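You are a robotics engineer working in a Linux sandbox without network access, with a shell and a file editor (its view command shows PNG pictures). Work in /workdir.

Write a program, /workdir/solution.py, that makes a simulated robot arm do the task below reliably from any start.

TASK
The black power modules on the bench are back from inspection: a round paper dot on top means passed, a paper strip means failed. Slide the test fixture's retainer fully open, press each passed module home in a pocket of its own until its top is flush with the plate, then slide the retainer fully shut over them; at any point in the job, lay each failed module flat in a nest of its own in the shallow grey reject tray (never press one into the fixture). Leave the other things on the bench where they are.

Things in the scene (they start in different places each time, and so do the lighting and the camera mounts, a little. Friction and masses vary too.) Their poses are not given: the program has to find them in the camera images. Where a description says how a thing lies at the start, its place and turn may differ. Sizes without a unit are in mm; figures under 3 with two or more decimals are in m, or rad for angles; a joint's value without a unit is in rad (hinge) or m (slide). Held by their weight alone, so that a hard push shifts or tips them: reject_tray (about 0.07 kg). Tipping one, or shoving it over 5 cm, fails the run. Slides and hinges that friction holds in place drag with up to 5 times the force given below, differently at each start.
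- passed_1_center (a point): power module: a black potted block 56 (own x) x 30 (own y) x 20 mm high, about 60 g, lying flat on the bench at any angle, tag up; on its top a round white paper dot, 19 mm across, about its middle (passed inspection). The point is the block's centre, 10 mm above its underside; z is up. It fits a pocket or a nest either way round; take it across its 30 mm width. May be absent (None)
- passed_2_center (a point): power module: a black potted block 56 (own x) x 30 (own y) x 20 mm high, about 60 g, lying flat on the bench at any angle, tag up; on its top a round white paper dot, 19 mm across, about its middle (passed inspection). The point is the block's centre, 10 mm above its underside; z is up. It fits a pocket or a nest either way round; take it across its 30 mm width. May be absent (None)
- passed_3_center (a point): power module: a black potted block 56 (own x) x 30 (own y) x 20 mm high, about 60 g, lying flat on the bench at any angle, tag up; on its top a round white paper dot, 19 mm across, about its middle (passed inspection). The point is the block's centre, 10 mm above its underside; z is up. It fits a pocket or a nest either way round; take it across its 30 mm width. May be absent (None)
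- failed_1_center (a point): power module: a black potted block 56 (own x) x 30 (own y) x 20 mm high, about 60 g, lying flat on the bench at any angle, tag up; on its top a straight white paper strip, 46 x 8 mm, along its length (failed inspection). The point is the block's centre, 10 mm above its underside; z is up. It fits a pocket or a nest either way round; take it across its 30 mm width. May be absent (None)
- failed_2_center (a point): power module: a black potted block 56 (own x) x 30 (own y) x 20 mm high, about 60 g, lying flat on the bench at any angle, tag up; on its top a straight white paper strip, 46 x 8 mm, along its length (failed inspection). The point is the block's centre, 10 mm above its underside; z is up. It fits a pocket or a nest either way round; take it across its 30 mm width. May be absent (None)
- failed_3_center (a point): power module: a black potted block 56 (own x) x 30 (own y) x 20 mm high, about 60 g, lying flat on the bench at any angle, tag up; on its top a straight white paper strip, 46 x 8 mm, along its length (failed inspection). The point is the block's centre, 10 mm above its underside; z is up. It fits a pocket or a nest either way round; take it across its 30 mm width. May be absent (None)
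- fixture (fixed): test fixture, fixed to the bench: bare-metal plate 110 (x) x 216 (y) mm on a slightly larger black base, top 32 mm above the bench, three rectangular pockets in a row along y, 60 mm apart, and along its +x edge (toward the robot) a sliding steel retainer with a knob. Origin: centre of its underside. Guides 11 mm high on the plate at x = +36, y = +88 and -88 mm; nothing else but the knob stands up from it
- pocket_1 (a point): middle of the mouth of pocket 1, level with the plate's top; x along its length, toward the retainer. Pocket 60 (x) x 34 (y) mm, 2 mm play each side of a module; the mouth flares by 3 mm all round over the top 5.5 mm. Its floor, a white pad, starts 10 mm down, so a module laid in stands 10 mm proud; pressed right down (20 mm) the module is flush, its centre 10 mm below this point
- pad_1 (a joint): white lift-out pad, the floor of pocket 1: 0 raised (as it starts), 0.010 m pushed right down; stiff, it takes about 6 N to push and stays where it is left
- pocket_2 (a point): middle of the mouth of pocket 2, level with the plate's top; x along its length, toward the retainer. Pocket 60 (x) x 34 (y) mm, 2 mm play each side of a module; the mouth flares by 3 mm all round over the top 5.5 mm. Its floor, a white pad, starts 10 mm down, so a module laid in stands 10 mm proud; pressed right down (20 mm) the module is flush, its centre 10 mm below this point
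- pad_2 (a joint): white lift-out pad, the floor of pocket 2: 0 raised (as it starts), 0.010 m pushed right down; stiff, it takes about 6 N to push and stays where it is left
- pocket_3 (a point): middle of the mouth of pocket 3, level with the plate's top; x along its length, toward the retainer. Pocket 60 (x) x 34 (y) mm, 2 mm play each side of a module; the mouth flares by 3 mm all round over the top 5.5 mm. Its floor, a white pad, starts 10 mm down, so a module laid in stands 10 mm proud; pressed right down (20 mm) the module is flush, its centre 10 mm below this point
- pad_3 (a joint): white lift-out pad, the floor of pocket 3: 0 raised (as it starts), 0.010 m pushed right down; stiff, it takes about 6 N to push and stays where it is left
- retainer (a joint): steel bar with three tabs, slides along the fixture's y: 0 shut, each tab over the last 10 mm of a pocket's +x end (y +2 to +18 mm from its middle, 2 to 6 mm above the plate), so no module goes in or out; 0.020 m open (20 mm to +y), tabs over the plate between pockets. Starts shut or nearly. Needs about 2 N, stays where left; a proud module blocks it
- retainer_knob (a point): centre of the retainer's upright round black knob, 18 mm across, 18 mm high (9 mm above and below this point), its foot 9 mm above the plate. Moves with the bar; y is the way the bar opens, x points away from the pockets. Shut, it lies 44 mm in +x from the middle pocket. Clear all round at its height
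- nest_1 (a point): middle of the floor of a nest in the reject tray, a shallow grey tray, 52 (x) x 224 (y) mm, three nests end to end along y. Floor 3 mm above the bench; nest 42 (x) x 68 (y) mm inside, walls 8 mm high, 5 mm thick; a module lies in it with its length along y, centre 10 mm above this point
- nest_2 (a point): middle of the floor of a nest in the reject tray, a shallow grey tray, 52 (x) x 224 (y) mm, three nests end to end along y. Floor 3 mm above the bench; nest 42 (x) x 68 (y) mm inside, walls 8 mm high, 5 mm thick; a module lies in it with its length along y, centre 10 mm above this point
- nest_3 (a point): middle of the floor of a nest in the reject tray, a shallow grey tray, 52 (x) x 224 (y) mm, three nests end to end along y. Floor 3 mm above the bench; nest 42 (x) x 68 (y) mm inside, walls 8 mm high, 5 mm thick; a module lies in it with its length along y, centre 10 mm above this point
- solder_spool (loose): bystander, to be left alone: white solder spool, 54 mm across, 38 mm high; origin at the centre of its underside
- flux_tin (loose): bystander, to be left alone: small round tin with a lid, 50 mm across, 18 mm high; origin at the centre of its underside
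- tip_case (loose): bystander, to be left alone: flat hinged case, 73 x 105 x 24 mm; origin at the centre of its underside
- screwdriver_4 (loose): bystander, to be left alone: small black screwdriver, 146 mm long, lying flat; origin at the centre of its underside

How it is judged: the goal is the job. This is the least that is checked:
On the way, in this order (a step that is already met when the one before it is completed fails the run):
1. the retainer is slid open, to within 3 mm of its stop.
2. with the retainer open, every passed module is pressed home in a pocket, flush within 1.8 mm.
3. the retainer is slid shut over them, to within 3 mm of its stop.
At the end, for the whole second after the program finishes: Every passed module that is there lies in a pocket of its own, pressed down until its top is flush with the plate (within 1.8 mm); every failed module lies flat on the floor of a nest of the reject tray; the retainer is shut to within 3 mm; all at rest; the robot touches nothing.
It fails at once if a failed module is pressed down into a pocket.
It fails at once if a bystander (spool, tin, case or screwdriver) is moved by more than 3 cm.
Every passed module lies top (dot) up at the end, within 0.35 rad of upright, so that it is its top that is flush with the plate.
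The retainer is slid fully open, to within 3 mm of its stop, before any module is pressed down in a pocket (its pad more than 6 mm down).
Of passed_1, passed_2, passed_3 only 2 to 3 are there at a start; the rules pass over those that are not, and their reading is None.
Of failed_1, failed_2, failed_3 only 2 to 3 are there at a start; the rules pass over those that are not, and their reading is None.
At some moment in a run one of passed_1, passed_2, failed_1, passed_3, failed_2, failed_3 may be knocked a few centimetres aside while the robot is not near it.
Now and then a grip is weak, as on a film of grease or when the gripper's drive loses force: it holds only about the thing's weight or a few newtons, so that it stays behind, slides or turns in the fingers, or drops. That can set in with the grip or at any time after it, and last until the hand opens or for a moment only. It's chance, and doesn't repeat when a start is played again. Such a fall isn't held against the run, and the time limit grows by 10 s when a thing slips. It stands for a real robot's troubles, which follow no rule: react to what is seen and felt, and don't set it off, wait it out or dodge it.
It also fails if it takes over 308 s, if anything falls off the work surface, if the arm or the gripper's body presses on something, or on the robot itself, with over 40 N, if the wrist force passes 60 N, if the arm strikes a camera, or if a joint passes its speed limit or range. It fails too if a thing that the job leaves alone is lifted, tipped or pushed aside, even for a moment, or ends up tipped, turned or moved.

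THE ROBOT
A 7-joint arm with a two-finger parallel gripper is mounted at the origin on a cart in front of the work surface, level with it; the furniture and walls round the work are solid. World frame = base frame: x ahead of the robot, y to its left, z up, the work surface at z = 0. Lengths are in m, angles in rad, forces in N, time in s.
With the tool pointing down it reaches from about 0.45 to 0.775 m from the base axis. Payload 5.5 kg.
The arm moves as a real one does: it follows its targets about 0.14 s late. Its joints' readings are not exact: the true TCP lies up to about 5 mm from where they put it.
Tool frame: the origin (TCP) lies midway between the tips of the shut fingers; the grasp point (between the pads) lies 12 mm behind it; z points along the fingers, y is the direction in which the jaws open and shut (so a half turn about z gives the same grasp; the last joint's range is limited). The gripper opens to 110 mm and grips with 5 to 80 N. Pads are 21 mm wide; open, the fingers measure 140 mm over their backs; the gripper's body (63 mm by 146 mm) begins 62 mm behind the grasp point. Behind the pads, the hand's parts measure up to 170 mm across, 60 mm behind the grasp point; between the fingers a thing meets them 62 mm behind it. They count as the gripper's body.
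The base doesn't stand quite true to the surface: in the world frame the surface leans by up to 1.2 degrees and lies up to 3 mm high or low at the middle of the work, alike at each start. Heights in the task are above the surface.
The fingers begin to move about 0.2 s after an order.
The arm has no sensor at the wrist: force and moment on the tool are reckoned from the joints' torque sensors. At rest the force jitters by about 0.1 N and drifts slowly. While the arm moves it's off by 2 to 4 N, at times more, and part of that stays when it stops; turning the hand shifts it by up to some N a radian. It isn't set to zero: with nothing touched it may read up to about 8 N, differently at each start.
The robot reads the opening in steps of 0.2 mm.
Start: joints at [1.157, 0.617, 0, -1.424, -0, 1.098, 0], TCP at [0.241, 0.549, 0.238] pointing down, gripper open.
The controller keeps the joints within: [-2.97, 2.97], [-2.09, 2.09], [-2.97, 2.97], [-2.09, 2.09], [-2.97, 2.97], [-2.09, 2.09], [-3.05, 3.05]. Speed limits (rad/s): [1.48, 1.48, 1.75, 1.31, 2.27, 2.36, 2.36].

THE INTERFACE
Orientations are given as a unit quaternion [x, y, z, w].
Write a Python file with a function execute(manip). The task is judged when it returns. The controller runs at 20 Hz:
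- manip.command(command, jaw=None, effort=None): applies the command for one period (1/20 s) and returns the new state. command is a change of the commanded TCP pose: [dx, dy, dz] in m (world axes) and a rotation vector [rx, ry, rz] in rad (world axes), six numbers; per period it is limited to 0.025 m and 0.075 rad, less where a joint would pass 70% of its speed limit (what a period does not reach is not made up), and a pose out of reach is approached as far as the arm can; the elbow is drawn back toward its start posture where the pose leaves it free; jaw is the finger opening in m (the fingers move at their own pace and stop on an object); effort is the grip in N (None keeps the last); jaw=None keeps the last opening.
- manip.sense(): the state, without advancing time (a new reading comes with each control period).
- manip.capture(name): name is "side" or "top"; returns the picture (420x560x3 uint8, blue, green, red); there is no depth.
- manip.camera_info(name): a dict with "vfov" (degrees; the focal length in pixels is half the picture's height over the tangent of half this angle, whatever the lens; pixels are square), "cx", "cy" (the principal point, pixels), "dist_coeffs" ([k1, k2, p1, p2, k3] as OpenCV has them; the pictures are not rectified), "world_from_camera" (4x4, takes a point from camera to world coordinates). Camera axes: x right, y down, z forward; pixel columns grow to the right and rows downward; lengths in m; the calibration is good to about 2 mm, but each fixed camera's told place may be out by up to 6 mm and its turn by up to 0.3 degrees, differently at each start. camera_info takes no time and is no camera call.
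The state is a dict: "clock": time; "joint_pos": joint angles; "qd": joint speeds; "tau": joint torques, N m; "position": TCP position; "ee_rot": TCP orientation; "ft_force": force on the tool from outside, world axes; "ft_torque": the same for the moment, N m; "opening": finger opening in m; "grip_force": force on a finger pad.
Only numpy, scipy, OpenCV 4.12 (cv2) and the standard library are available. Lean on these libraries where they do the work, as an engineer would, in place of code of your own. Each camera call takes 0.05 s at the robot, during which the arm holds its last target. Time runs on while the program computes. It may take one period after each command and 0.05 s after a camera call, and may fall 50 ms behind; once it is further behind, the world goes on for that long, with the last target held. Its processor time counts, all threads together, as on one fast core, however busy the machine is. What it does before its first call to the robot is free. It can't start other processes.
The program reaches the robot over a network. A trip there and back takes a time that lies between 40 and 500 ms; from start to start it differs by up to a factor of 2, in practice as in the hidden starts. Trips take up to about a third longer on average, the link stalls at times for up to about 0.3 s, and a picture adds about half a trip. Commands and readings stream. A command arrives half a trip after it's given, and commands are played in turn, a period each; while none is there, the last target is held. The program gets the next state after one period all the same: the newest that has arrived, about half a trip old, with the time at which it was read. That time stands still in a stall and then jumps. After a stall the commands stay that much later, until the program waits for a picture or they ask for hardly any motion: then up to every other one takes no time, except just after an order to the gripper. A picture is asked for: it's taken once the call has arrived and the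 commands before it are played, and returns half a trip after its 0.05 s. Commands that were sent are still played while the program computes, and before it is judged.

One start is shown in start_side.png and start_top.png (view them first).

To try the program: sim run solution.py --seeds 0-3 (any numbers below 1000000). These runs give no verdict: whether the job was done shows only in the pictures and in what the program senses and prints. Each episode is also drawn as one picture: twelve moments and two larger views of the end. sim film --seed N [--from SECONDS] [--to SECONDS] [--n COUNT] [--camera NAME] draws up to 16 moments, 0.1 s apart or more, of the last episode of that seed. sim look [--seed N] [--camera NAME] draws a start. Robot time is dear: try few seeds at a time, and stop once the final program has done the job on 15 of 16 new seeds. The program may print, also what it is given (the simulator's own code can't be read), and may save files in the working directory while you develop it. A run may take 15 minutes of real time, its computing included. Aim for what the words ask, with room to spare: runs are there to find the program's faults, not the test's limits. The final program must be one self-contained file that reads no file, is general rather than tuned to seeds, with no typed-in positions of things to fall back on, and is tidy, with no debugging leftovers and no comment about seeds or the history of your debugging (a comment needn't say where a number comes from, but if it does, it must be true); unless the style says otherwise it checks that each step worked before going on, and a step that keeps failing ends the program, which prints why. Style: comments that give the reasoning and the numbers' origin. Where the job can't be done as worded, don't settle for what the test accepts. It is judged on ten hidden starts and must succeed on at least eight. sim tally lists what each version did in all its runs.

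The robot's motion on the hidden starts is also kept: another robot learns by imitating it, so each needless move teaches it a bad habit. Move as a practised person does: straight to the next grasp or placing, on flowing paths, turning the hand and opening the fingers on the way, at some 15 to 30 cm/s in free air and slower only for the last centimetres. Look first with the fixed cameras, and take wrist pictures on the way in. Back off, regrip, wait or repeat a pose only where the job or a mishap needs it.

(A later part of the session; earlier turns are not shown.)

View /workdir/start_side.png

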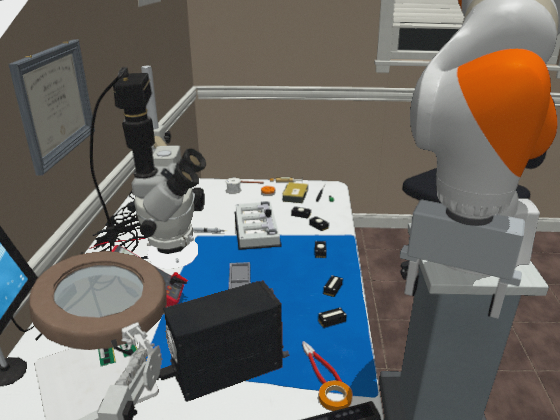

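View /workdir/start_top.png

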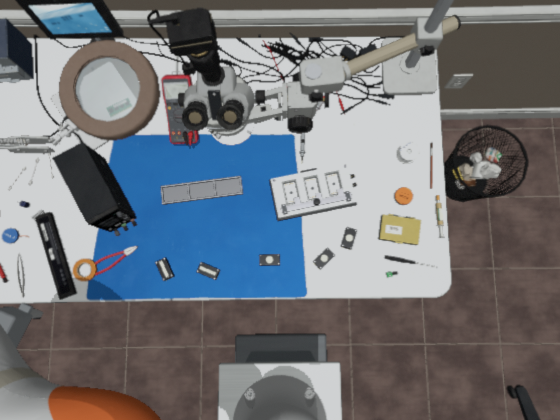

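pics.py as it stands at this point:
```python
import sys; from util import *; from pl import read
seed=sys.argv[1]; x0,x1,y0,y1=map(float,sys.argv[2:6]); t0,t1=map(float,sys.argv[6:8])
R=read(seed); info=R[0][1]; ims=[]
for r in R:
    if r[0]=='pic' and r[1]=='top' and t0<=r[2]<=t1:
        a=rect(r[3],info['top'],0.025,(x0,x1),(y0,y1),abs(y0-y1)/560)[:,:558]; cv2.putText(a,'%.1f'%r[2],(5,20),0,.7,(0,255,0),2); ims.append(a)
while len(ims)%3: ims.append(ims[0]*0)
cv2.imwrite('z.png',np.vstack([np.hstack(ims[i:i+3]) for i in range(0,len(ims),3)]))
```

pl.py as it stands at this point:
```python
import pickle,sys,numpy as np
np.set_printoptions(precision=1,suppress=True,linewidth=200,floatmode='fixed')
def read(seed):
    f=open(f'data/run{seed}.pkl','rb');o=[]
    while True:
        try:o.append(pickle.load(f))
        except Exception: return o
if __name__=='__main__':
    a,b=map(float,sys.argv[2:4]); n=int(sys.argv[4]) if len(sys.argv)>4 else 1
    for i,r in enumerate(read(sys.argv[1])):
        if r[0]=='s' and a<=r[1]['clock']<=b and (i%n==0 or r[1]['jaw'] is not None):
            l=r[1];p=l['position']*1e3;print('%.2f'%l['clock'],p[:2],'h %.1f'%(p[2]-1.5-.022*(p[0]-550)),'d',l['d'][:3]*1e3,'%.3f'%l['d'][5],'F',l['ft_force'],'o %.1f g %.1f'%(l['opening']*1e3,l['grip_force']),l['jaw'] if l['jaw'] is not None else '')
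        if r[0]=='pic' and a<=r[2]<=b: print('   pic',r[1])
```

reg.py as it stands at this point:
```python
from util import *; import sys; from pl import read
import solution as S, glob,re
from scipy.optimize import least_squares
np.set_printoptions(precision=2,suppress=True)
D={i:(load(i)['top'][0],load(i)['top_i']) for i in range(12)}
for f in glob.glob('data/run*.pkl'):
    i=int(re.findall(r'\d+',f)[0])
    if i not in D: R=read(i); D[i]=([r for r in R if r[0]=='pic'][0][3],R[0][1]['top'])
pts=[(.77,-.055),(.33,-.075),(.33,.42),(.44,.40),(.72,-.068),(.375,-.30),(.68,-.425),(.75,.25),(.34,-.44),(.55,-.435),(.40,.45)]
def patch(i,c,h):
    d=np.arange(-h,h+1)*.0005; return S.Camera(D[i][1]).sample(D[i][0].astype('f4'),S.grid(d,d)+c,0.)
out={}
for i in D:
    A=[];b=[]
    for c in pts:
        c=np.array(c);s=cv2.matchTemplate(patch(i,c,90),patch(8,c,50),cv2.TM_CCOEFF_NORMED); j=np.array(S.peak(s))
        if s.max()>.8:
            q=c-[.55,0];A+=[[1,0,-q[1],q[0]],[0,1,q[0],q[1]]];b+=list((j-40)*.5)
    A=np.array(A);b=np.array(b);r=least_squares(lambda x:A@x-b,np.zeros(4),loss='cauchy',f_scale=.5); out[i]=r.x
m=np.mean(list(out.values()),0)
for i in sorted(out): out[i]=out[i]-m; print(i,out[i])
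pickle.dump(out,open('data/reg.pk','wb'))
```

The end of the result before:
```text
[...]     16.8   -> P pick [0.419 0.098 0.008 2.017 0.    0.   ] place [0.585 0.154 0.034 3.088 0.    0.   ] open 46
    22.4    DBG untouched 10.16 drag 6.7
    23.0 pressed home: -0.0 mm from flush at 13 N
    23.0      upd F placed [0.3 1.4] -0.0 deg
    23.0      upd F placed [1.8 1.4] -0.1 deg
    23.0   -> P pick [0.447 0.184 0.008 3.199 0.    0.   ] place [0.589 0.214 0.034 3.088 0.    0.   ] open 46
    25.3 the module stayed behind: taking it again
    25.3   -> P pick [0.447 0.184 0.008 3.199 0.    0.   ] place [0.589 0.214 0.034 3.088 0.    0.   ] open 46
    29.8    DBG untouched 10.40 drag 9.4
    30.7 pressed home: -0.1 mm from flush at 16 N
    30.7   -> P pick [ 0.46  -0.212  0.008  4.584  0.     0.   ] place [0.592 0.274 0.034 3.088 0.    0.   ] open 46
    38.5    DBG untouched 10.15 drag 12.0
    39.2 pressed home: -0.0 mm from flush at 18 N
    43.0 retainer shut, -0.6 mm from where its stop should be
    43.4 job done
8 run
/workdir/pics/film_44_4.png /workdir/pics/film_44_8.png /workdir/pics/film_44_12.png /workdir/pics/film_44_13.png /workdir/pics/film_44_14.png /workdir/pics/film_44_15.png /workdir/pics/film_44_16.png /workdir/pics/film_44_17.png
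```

```bash
cd /workdir; python3 pics.py 14 .74 .58 .32 .02 8 70;  python3 pl.py 14 12.4 13.8; python3 pl.py 14 26.8 28.2 2; python3 pl.py 14 56.3 58.8 3;  sim film --seed 14 --from 12.5 --to 14.0 --n 4 --camera side
```

View /workdir/z.png

```text
12.43 [638.4 224.5] h 59.8 d [ 1.5  1.4 -6.6] 0.001 F [2.9 1.8 0.5] o 30.0 g 15.0 
12.48 [645.9 231.5] h 55.9 d [ 0.0  0.0 -5.6] 0.000 F [2.7 3.0 0.2] o 30.0 g 15.0 
12.53 [651.7 237.1] h 51.1 d [ 0.0  0.0 -4.2] 0.000 F [ 4.3  2.8 -0.2] o 30.0 g 15.0 
12.58 [655.4 240.6] h 45.4 d [ 0.0  0.0 -2.7] 0.000 F [ 4.7  2.3 -1.5] o 30.0 g 15.0 
12.63 [657.2 242.4] h 39.7 d [ 0.0  0.0 -2.0] 0.000 F [ 3.2  1.8 -0.9] o 30.0 g 15.0 
12.68 [658.1 243.2] h 34.8 d [ 0.0  0.0 -2.0] 0.000 F [ 2.2  1.1 -1.2] o 30.0 g 15.0 
12.73 [658.4 243.5] h 30.9 d [ 0.0  0.0 -2.0] 0.000 F [ 2.0  2.1 -1.1] o 30.0 g 15.0 
12.78 [658.6 243.7] h 28.0 d [ 0.0  0.0 -1.3] 0.000 F [1.3 2.6 0.2] o 30.0 g 15.0 
12.83 [658.7 243.7] h 25.6 d [ 0.0  0.0 -0.7] 0.000 F [0.8 2.3 0.6] o 30.0 g 15.0 
12.88 [658.8 243.8] h 23.5 d [0.0 0.0 0.0] 0.000 F [1.1 3.0 0.5] o 30.0 g 15.0 0.046
12.93 [658.8 243.8] h 21.8 d [0.0 0.0 0.0] 0.000 F [0.5 3.1 0.1] o 30.0 g 15.0 
12.98 [658.8 243.8] h 20.6 d [0.0 0.0 0.0] 0.000 F [0.7 3.0 0.3] o 30.0 g 15.0 
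13.03 [658.8 243.8] h 20.0 d [0.0 0.0 0.0] 0.000 F [0.5 2.6 0.2] o 30.0 g 15.0 
13.08 [658.8 243.7] h 19.7 d [0.0 0.0 0.0] 0.000 F [0.6 3.2 0.1] o 30.0 g 15.0 
13.13 [658.9 243.8] h 19.6 d [0.0 0.0 0.0] 0.000 F [0.7 3.1 0.8] o 36.5 g 0.0 
13.18 [658.9 243.8] h 19.6 d [0.0 0.0 0.0] 0.000 F [0.7 3.1 0.9] o 42.6 g 0.0 
   pic top
   pic side
13.54 [658.9 243.8] h 19.6 d [0.0 0.0 3.5] 0.000 F [0.5 3.2 0.9] o 46.0 g 0.0 
13.59 [658.9 243.8] h 19.5 d [0.0 0.0 5.5] 0.000 F [0.5 3.2 0.9] o 46.0 g 0.0 
13.64 [658.8 243.8] h 19.9 d [-1.7 -0.5  7.2] 0.004 F [ 0.6  3.2 -0.1] o 46.0 g 0.0 
13.69 [658.7 243.7] h 21.6 d [-7.5 -2.0  5.6] 0.017 F [ 1.9  2.7 -1.5] o 46.0 g 0.0 0.046
13.74 [658.5 243.7] h 25.2 d [-10.4  -2.8   3.9] 0.024 F [ 2.7  2.3 -1.9] o 46.0 g 0.0 
13.79 [657.2 243.3] h 30.5 d [-11.1  -3.0   2.6] 0.026 F [ 3.2  3.9 -1.1] o 46.0 g 0.0 
26.84 [641.9 173.1] h 63.1 d [ 2.5 11.4 -3.3] -0.048 F [-0.8  1.4 -0.7] o 46.0 g 0.0 
26.94 [647.0 195.8] h 58.9 d [ 1.9  8.4 -4.5] -0.036 F [-0.7  1.1 -1.7] o 46.0 g 0.0 
27.04 [652.0 217.9] h 52.6 d [ 0.7  3.1 -6.0] -0.013 F [ 1.4  1.8 -0.4] o 46.0 g 0.0 
27.14 [655.6 235.3] h 43.8 d [ 0.0  0.0 -4.0] 0.000 F [ 1.7  3.6 -0.4] o 46.0 g 0.0 
27.24 [657.2 243.9] h 33.1 d [ 0.0  0.0 -2.9] 0.000 F [ 2.7  2.7 -0.6] o 46.0 g 0.0 
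27.34 [657.5 245.6] h 24.3 d [ 0.0  0.0 -1.0] 0.000 F [ 3.5  3.1 -2.2] o 46.0 g 0.0 
27.39 [657.6 245.8] h 21.0 d [0.0 0.0 0.0] 0.000 F [ 4.0  2.5 -2.1] o 46.0 g 0.0 0.0
27.44 [657.6 245.9] h 18.4 d [0.0 0.0 0.0] 0.000 F [ 4.9  2.7 -1.1] o 46.0 g 0.0 
27.54 [657.6 246.0] h 15.7 d [0.0 0.0 0.0] 0.000 F [ 4.2  2.7 -0.8] o 46.0 g 0.0 
27.64 [657.7 246.0] h 15.2 d [0.0 0.0 0.0] 0.000 F [ 4.0  2.2 -0.3] o 39.2 g 0.0 
27.74 [657.8 246.0] h 15.1 d [0.0 0.0 0.0] 0.000 F [3.0 2.0 2.0] o 29.8 g 15.0 
27.84 [657.8 246.0] h 15.1 d [0.0 0.0 5.4] 0.000 F [2.8 1.9 2.5] o 29.8 g 15.0 
27.94 [657.6 246.0] h 17.0 d [0.0 0.0 8.3] 0.000 F [ 2.9  2.0 -2.4] o 30.0 g 1.5 
28.04 [657.5 246.0] h 26.1 d [ 0.4 -0.8  0.0] -0.060 F [ 2.0  0.6 -2.7] o 27.2 g 0.0 
   pic top
   pic side
56.42 [591.6 -51.5] h 76.9 d [ -3.5 -10.5  -0.3] 0.049 F [ 3.1  1.6 -0.8] o 34.0 g 0.0 
56.58 [581.1 -83.1] h 76.7 d [ -3.5 -10.5  -0.8] 0.049 F [ 2.9  1.8 -1.2] o 34.0 g 0.0 
56.73 [ 570.5 -114.3] h 75.4 d [-3.1 -9.2 -1.7] 0.043 F [1.2 0.5 0.9] o 34.0 g 0.0 
56.85 [ 562.0 -136.5] h 72.5 d [ 0.0  0.0 -5.5] 0.000 F [ 1.7  1.4 -0.5] o 34.0 g 0.0 
57.02 [ 555.6 -156.3] h 62.2 d [ 0.0  0.0 -2.9] 0.000 F [ 0.5 -0.1  0.2] o 34.0 g 0.0 
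57.17 [ 555.2 -158.5] h 51.5 d [0.0 0.0 0.0] 0.000 F [0.9 1.6 0.5] o 34.0 g 0.6 0.0
57.33 [ 555.1 -158.5] h 46.2 d [0.0 0.0 0.0] 0.000 F [ 2.2  1.1 -0.4] o 34.0 g 0.4 
57.48 [ 555.1 -158.9] h 45.6 d [0.0 0.0 0.0] 0.000 F [ 0.3 -0.9  6.2] o 17.5 g 12.0 
57.62 [ 555.1 -158.9] h 45.6 d [-0.1  1.0 -0.0] 0.000 F [-0.4 -1.5  6.7] o 17.5 g 12.0 
57.77 [ 554.9 -157.7] h 45.6 d [-0.1  1.0 -0.0] 0.000 F [ 0.1 -3.1  6.6] o 17.5 g 12.0 
57.92 [ 554.5 -154.9] h 45.6 d [-0.1  1.0 -0.0] 0.000 F [-0.9 -3.5  5.9] o 17.5 g 12.0 
58.08 [ 554.1 -151.9] h 45.6 d [-0.1  1.0 -0.0] 0.000 F [-0.1 -4.5  5.7] o 17.5 g 12.0 
58.23 [ 553.7 -149.0] h 45.6 d [-0.1  1.0 -0.0] 0.000 F [ 1.3 -3.8  5.2] o 17.5 g 12.0 
58.38 [ 553.3 -146.2] h 45.6 d [-0.1  1.0 -0.0] 0.000 F [  5.1 -16.5   3.7] o 17.7 g 12.0 
58.52 [ 553.0 -144.5] h 45.7 d [0.0 0.0 0.0] 0.000 F [  8.0 -21.8   0.6] o 21.1 g 12.0 
58.58 [ 552.9 -143.5] h 45.7 d [0.0 0.0 0.0] 0.000 F [  8.4 -22.0   0.5] o 23.0 g 12.0 0.04
58.67 [ 552.7 -142.0] h 45.7 d [0.0 0.0 3.6] 0.000 F [  9.0 -21.5  -0.5] o 26.0 g 12.0 
picture: /workdir/pics/part_5_14.png
```

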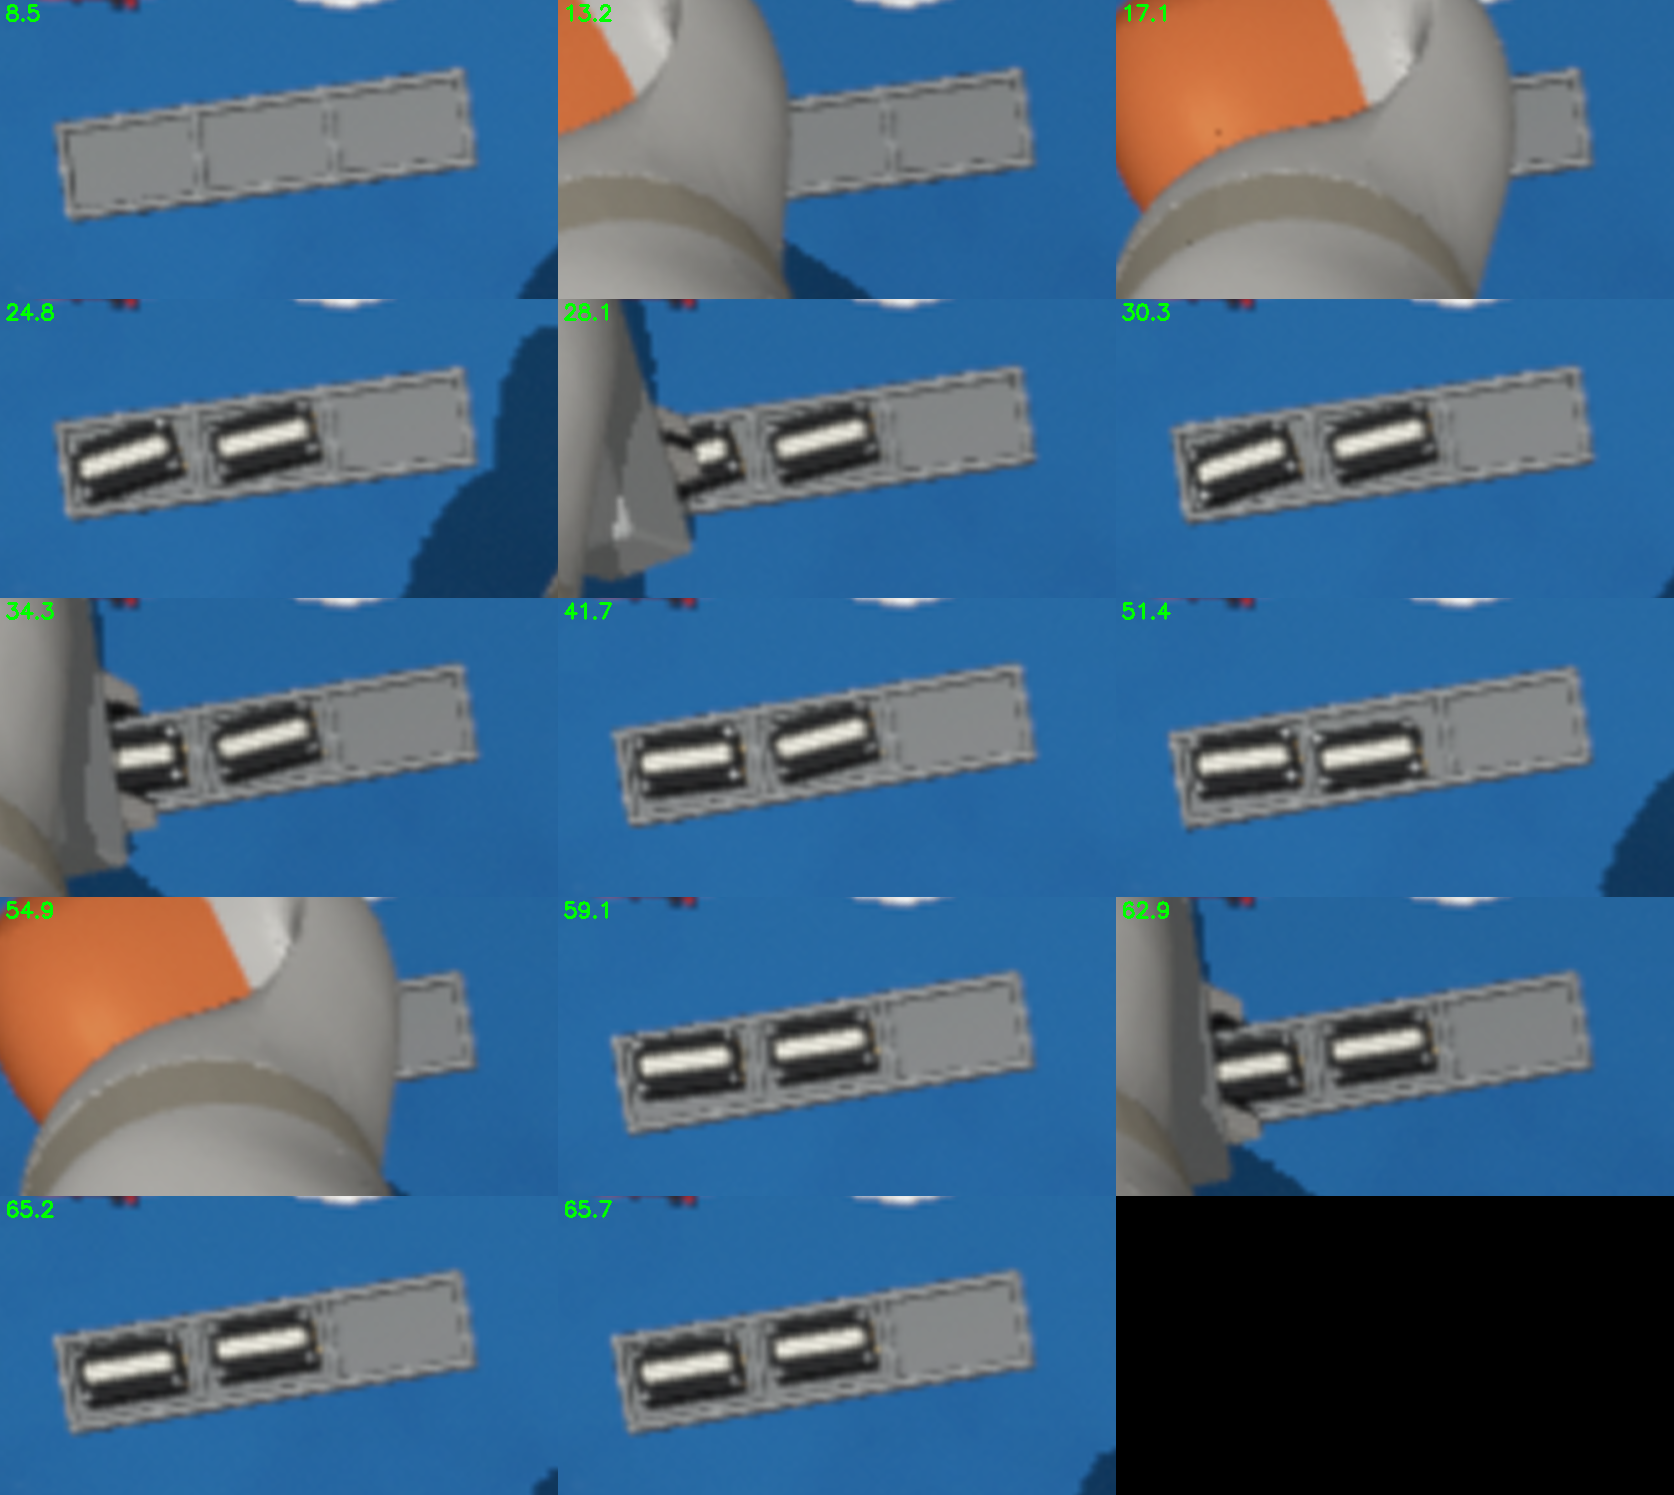

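```bash
cd /workdir; cat > drift.py <<'E'
from pl import *; import sys
np.set_printoptions(precision=2,suppress=True)
lim=np.array([1.48,1.48,1.75,1.31,2.27,2.36,2.36])
for s in sys.argv[1:]:
    S=[r[1] for r in read(s) if r[0]=='s']; c=np.array([0.24126,0.54939,0.23751])+np.cumsum([l['d'][:3] for l in S],0); last=0; o=[]
    for i in range(6,len(S)):
        if S[i]['grip_force']==0 and all(abs(l['d']).max()<1e-9 for l in S[i-5:i+1]) and abs(S[i]['qd']).max()<.005:
            e=(S[i]['position']-c[i])*1e3
            if np.linalg.norm(e-last)>.5: o.append('%.1f:%s'%(S[i]['clock'],e)); last=e
    q=np.array([abs(l['qd'])/lim for l in S]); print(s,q.max(0),'t %.1f'%S[q.max(1).argmax()]['clock'],*o)
E
python3 drift.py 4 8 14 12 13; python3 reg.py >/dev/null; cat > field.py <<'E'
from pl import *; import glob,re,solution as S
np.set_printoptions(precision=2,suppress=True)
reg=pickle.load(open('data/reg.pk','rb')); A=[];b=[];tag=[]
def F(p,k):
    q=p[:2]-k; return np.array([[q[0],q[1],0,0],[0,0,q[0],q[1]]])
for f in sorted(glob.glob('data/run*.pkl')):
    sd=int(re.findall(r'\d+',f)[0]); seen=set()
    for r in read(sd):
        if r[0]=='sight':
            (mp,pick,place,slot),pose,fx=r[1:]
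            if abs(place[4:]).max()>.02 or mp[0]>.52 or tuple(mp) in seen: continue
            seen.add(tuple(mp))
            k=S.to_world(fx,[.044,.02]); e=(pose[:2]-slot[:2])*1e3
            if np.linalg.norm(e)>6 or abs(S.half_turn_wrap(pose[2]-slot[2]))>.04: continue
            u=S.rot2(pick[3])[:,0]; v,n=S.rot2(place[3]).T; cam=np.array([reg[sd][3],-reg[sd][2],reg[sd][2],reg[sd][3]])
            # field: camera-minus-arm error g(p)=F(p)x ; along = -g(pick).u+g(place).v ; across = g(place).n
            for row,val,c in((-u@F(pick,k)+v@F(place,k),e@v,[-(u[0]-v[0]),-(u[1]-v[1])]),(n@F(place,k),e@n,n)):
                A.append(np.r_[row,c]); b.append(val-row@cam); tag.append((sd,val))
A=np.array(A);b=np.array(b); print(len(b),'raw rms',np.std([t[1] for t in tag]),'cam removed',np.sqrt((b**2).mean()))
for cols in ([0,1,2,3],[0,1,2,3,4,5]):
    x=np.linalg.lstsq(A[:,cols],b,rcond=None)[0]; r=b-A[:,cols]@x; print(x,np.sqrt(np.diag(np.linalg.inv(A[:,cols].T@A[:,cols])))*r.std(),r.std(),'with cam err',np.std(np.array([t[1] for t in tag])-A[:,cols]@x),np.abs(np.array([t[1] for t in tag])-A[:,cols]@x).max())
E
python3 field.py
```

```text
4 [0.68 0.36 0.34 0.57 0.21 0.45 0.46] t 29.0
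8 [0.65 0.35 0.31 0.56 0.19 0.49 0.60] t 37.2
14 [0.67 0.33 0.62 0.57 0.51 0.24 0.57] t 56.9
12 [0.39 0.33 0.20 0.57 0.23 0.25 0.46] t 15.5
13 [0.40 0.31 0.19 0.56 0.20 0.20 0.45] t 17.5
50 raw rms 1.6607400945524486 cam removed 1.6382522374276716
[ 9.84 -1.34  7.97 -2.43] [2.71 0.66 2.09 1.08] 1.1405540726553778 with cam err 1.3743427742309025 3.6171257398862604
[ 9.01 -0.99  6.78 -3.66 -0.97  0.57] [2.22 0.50 1.96 1.01 0.15 0.51] 0.8630660696233252 with cam err 1.1867403874947697 2.6000995134865983
```

```bash
cd /workdir; sed -i 's/ and abs(S\[i\]\[.qd.\]).max()<.005//; s/S\[i-5:i+1\]/S[i-6:i+1]/' drift.py; python3 drift.py 4 8 14 12 13 15 16 17; python3 - <<'E'
from pl import *
np.set_printoptions(precision=2,suppress=True)
lim=np.array([1.48,1.48,1.75,1.31,2.27,2.36,2.36])
for s,a,b in((14,54.5,57.5),(4,27.6,30.5)):
  for l in [r[1] for r in read(s) if r[0]=='s' and a<r[1]['clock']<b][::3]: print('%.2f'%l['clock'],l['joint_pos'],l['qd']/lim,l['d']*[1e3,1e3,1e3,100,100,100])
E
```

```text
4 [0.68 0.36 0.34 0.57 0.21 0.45 0.46] t 29.0 3.5:[ 0.85 -0.23  0.13] 5.1:[-0.11  0.01 -0.02]
8 [0.65 0.35 0.31 0.56 0.19 0.49 0.60] t 37.2 3.0:[-0.10 -0.04  1.98] 3.1:[-0.11 -0.04  0.88] 3.1:[-0.08 -0.03  0.38] 3.9:[0.92 0.06 0.16] 5.5:[-0.06  0.02 -0.02] 27.7:[-0.09 -0.03  0.80] 27.8:[-0.05 -0.01  0.15] 30.9:[ 0.08  0.02 -0.74] 31.0:[ 0.03  0.01 -0.11] 44.3:[ 0.13 -0.88 -0.01]
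14 [0.67 0.33 0.62 0.57 0.51 0.24 0.57] t 56.9 22.1:[ 0.07 -0.01 -1.47] 22.2:[ 0.06 -0.02 -0.67] 22.3:[ 0.03 -0.01 -0.12] 49.0:[ 0.08 -0.03 -0.75] 49.1:[ 0.03 -0.02 -0.12] 61.7:[1.66 6.57 0.52]
12 [0.39 0.33 0.20 0.57 0.23 0.25 0.46] t 15.5 4.0:[-0.10  0.03  0.78] 4.2:[-0.03 -0.00  0.15] 4.8:[ 0.69 -0.07  0.13] 6.5:[-0.00  0.02 -0.03] 41.0:[-0.14 -0.85  0.01]
13 [0.40 0.31 0.19 0.56 0.20 0.20 0.45] t 17.5 4.4:[-1.14  0.09 -0.19] 6.1:[ 0.01  0.00 -0.00] 14.1:[-0.05 -0.03  1.87] 14.1:[-0.08 -0.04  0.97] 14.2:[-0.06 -0.03  0.37] 21.4:[ 0.08 -0.02 -0.57] 21.8:[ 0.01 -0.02  0.01] 30.1:[ 0.08 -0.03 -0.66] 30.2:[ 0.03 -0.01 -0.11]
15 [0.39 0.31 0.17 0.57 0.18 0.23 0.48] t 12.9 3.6:[ 0.47 -0.16  0.07] 11.6:[-0.06  0.00  0.09] 27.7:[ 0.06  0.03 -0.43] 33.0:[-0.07 -1.04 -0.04]
16 [0.44 0.37 0.19 0.49 0.17 0.27 0.53] t 26.4 5.1:[ 0.62 -0.00  0.11] 6.7:[-0.01  0.02 -0.02] 10.4:[-0.05 -0.01  0.54] 12.9:[-0.01  0.01  0.02]
17 [0.46 0.37 0.19 0.56 0.16 0.26 0.53] t 27.1
54.55 [ 0.21  0.99  0.10 -1.37 -0.24  0.60 -1.28] [ 0.03  0.05 -0.04  0.01  0.03 -0.03 -0.02] [ 0.00  0.00 -0.65  0.00  0.00  0.00]
54.70 [ 0.22  1.00  0.09 -1.37 -0.23  0.59 -1.29] [ 0.02  0.02 -0.03  0.00  0.03 -0.01 -0.02] [0.00 0.00 0.00 0.00 0.00 0.00]
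54.85 [ 0.22  1.00  0.09 -1.37 -0.22  0.59 -1.30] [ 0.02  0.00 -0.03  0.00  0.03 -0.00 -0.02] [0.00 0.00 0.00 0.00 0.00 0.00]
55.12 [ 0.23  1.00  0.08 -1.37 -0.21  0.59 -1.30] [ 0.00 -0.00 -0.01 -0.00  0.01  0.00 -0.00] [0.00 0.00 5.71 0.00 0.00 0.00]
55.27 [ 0.23  0.99  0.08 -1.37 -0.20  0.60 -1.31] [-0.01 -0.11  0.00 -0.03  0.02  0.05 -0.04] [ -3.36 -10.06   5.89  -0.90   0.54   4.56]
55.42 [ 0.20  0.95  0.09 -1.39 -0.21  0.62 -1.38] [-0.26 -0.21  0.12 -0.22 -0.06  0.05 -0.38] [ -3.65 -10.95   2.71  -0.89   0.58   4.98]
55.58 [ 0.13  0.91  0.13 -1.44 -0.24  0.63 -1.54] [-0.35 -0.16  0.16 -0.24 -0.08  0.03 -0.50] [ -3.62 -10.84   1.66  -0.80   0.58   4.95]
55.73 [ 0.05  0.88  0.17 -1.49 -0.26  0.64 -1.72] [-0.36 -0.12  0.15 -0.21 -0.07  0.02 -0.51] [ -3.59 -10.75   1.10  -0.71   0.57   4.92]
55.88 [-0.03  0.85  0.21 -1.52 -0.29  0.65 -1.91] [-0.36 -0.09  0.14 -0.17 -0.07  0.03 -0.52] [ -3.56 -10.67   0.72  -0.62   0.57   4.90]
56.02 [-0.11  0.84  0.24 -1.55 -0.31  0.66 -2.09] [-0.36 -0.06  0.13 -0.14 -0.06  0.03 -0.52] [ -3.54 -10.61   0.42  -0.53   0.56   4.88]
56.17 [-0.19  0.83  0.28 -1.58 -0.33  0.67 -2.28] [-0.35 -0.04  0.12 -0.10 -0.06  0.04 -0.53] [ -3.53 -10.56   0.15  -0.45   0.56   4.86]
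56.33 [-0.26  0.82  0.31 -1.60 -0.35  0.68 -2.47] [-0.34 -0.02  0.10 -0.07 -0.05  0.04 -0.53] [ -3.51 -10.53  -0.13  -0.36   0.56   4.86]
56.48 [-0.34  0.82  0.33 -1.61 -0.36  0.70 -2.66] [-0.33  0.00  0.09 -0.04 -0.05  0.05 -0.53] [ -3.51 -10.52  -0.46  -0.28   0.56   4.85]
56.62 [-0.41  0.82  0.36 -1.61 -0.38  0.72 -2.85] [-0.35  0.03  0.11 -0.01 -0.08  0.06 -0.52] [ -3.51 -10.53  -1.00  -0.20   0.56   4.86]
56.77 [-0.52  0.84  0.43 -1.61 -0.45  0.75 -2.99] [-0.60  0.16  0.49  0.02 -0.40  0.13 -0.24] [-2.56 -7.68 -2.37 -0.09  0.41  3.55]
56.92 [-0.66  0.89  0.58 -1.60 -0.62  0.81 -3.03] [-0.55  0.28  0.53  0.03 -0.47  0.15 -0.05] [ 0.00  0.00 -4.08  0.00  0.00  0.00]
57.08 [-0.71  0.94  0.64 -1.60 -0.71  0.82 -3.04] [-0.05  0.12  0.04  0.01 -0.10 -0.02  0.01] [ 0.00  0.00 -1.97  0.00  0.00  0.00]
57.23 [-0.71  0.96  0.64 -1.60 -0.73  0.81 -3.03] [ 0.01  0.05 -0.02  0.01 -0.03 -0.02  0.01] [0.00 0.00 0.00 0.00 0.00 0.00]
57.38 [-0.71  0.96  0.64 -1.60 -0.73  0.81 -3.03] [ 0.00  0.01 -0.00  0.00 -0.00 -0.00  0.00] [0.00 0.00 0.00 0.00 0.00 0.00]
27.88 [ 0.25  0.92 -0.07 -1.49  0.08  0.71  0.32] [-0.00  0.00  0.00  0.00 -0.00 -0.00  0.00] [0.00 0.00 3.62 0.00 0.00 0.00]
28.02 [ 0.25  0.91 -0.07 -1.49  0.08  0.72  0.32] [-0.00 -0.08  0.01 -0.01 -0.01  0.05  0.01] [ 0.00  0.00 10.30  0.00  0.00  0.00]
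28.18 [ 0.25  0.88 -0.07 -1.50  0.07  0.75  0.32] [ 0.02 -0.24 -0.01 -0.04 -0.02  0.12  0.03] [-5.69 10.77  6.59 -0.39 -1.61 -0.38]
28.32 [ 0.29  0.81 -0.08 -1.53  0.06  0.75  0.37] [ 0.34 -0.29 -0.07 -0.32 -0.05 -0.10  0.23] [-6.36 12.03  2.87 -0.41 -1.81 -0.42]
28.48 [ 0.38  0.76 -0.11 -1.60  0.04  0.70  0.47] [ 0.49 -0.21 -0.12 -0.34 -0.07 -0.17  0.32] [-6.46 12.22  1.63 -0.40 -1.84 -0.42]
28.62 [ 0.49  0.72 -0.14 -1.66  0.01  0.64  0.59] [ 0.54 -0.13 -0.16 -0.26 -0.09 -0.16  0.35] [-6.49 12.28  0.94 -0.38 -1.85 -0.42]
28.77 [ 0.62  0.70 -0.19 -1.70 -0.02  0.59  0.71] [ 0.62 -0.06 -0.21 -0.20 -0.11 -0.14  0.39] [-6.51 12.31  0.45 -0.35 -1.86 -0.42]
28.93 [ 0.77  0.70 -0.25 -1.74 -0.06  0.55  0.87] [ 0.67  0.01 -0.25 -0.11 -0.11 -0.10  0.42] [-6.51 12.32 -0.09 -0.33 -1.87 -0.41]
29.07 [ 0.92  0.71 -0.32 -1.75 -0.10  0.52  1.01] [ 0.54  0.13 -0.20 -0.03 -0.09 -0.09  0.35] [  0.00   0.00 -13.93   0.00   0.00   0.00]
29.22 [ 0.97  0.76 -0.34 -1.75 -0.11  0.47  1.08] [ 0.05  0.33  0.00  0.00 -0.01 -0.19  0.11] [  0.00   0.00 -10.18   0.00   0.00   0.00]
29.38 [ 0.97  0.84 -0.33 -1.75 -0.11  0.40  1.11] [-0.02  0.28  0.02  0.04  0.00 -0.15  0.05] [ 0.00  0.00 -5.71  0.00  0.00  0.00]
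29.52 [ 0.97  0.89 -0.32 -1.74 -0.11  0.36  1.13] [-0.01  0.17  0.02  0.03 -0.00 -0.08  0.03] [ 0.00  0.00 -2.99  0.00  0.00  0.00]
29.68 [ 0.96  0.91 -0.32 -1.73 -0.11  0.34  1.13] [-0.01  0.09  0.01  0.02 -0.00 -0.04  0.02] [0.00 0.00 0.00 0.00 0.00 0.00]
29.82 [ 0.96  0.92 -0.32 -1.73 -0.11  0.33  1.14] [-0.00  0.02  0.01  0.01 -0.01 -0.01  0.01] [0.00 0.00 0.00 0.00 0.00 0.00]
29.98 [ 0.96  0.93 -0.32 -1.73 -0.12  0.33  1.14] [-0.00 -0.00  0.00  0.00 -0.01  0.00  0.01] [0.00 0.00 0.00 0.00 0.00 0.00]
30.12 [ 0.96  0.93 -0.32 -1.73 -0.12  0.33  1.14] [-0.00 -0.00  0.00  0.00 -0.01 -0.00  0.01] [0.00 0.00 5.66 0.00 0.00 0.00]
30.27 [ 0.96  0.91 -0.32 -1.73 -0.12  0.34  1.14] [-0.00 -0.15 -0.00 -0.04 -0.02  0.07 -0.01] [ 0.00  0.00 12.04  0.00  0.00  0.00]
30.43 [ 0.96  0.86 -0.32 -1.74 -0.13  0.38  1.14] [ 0.00 -0.32 -0.01 -0.05 -0.03  0.16 -0.04] [ 0.00  0.00 13.58  0.00  0.00  0.00]
```

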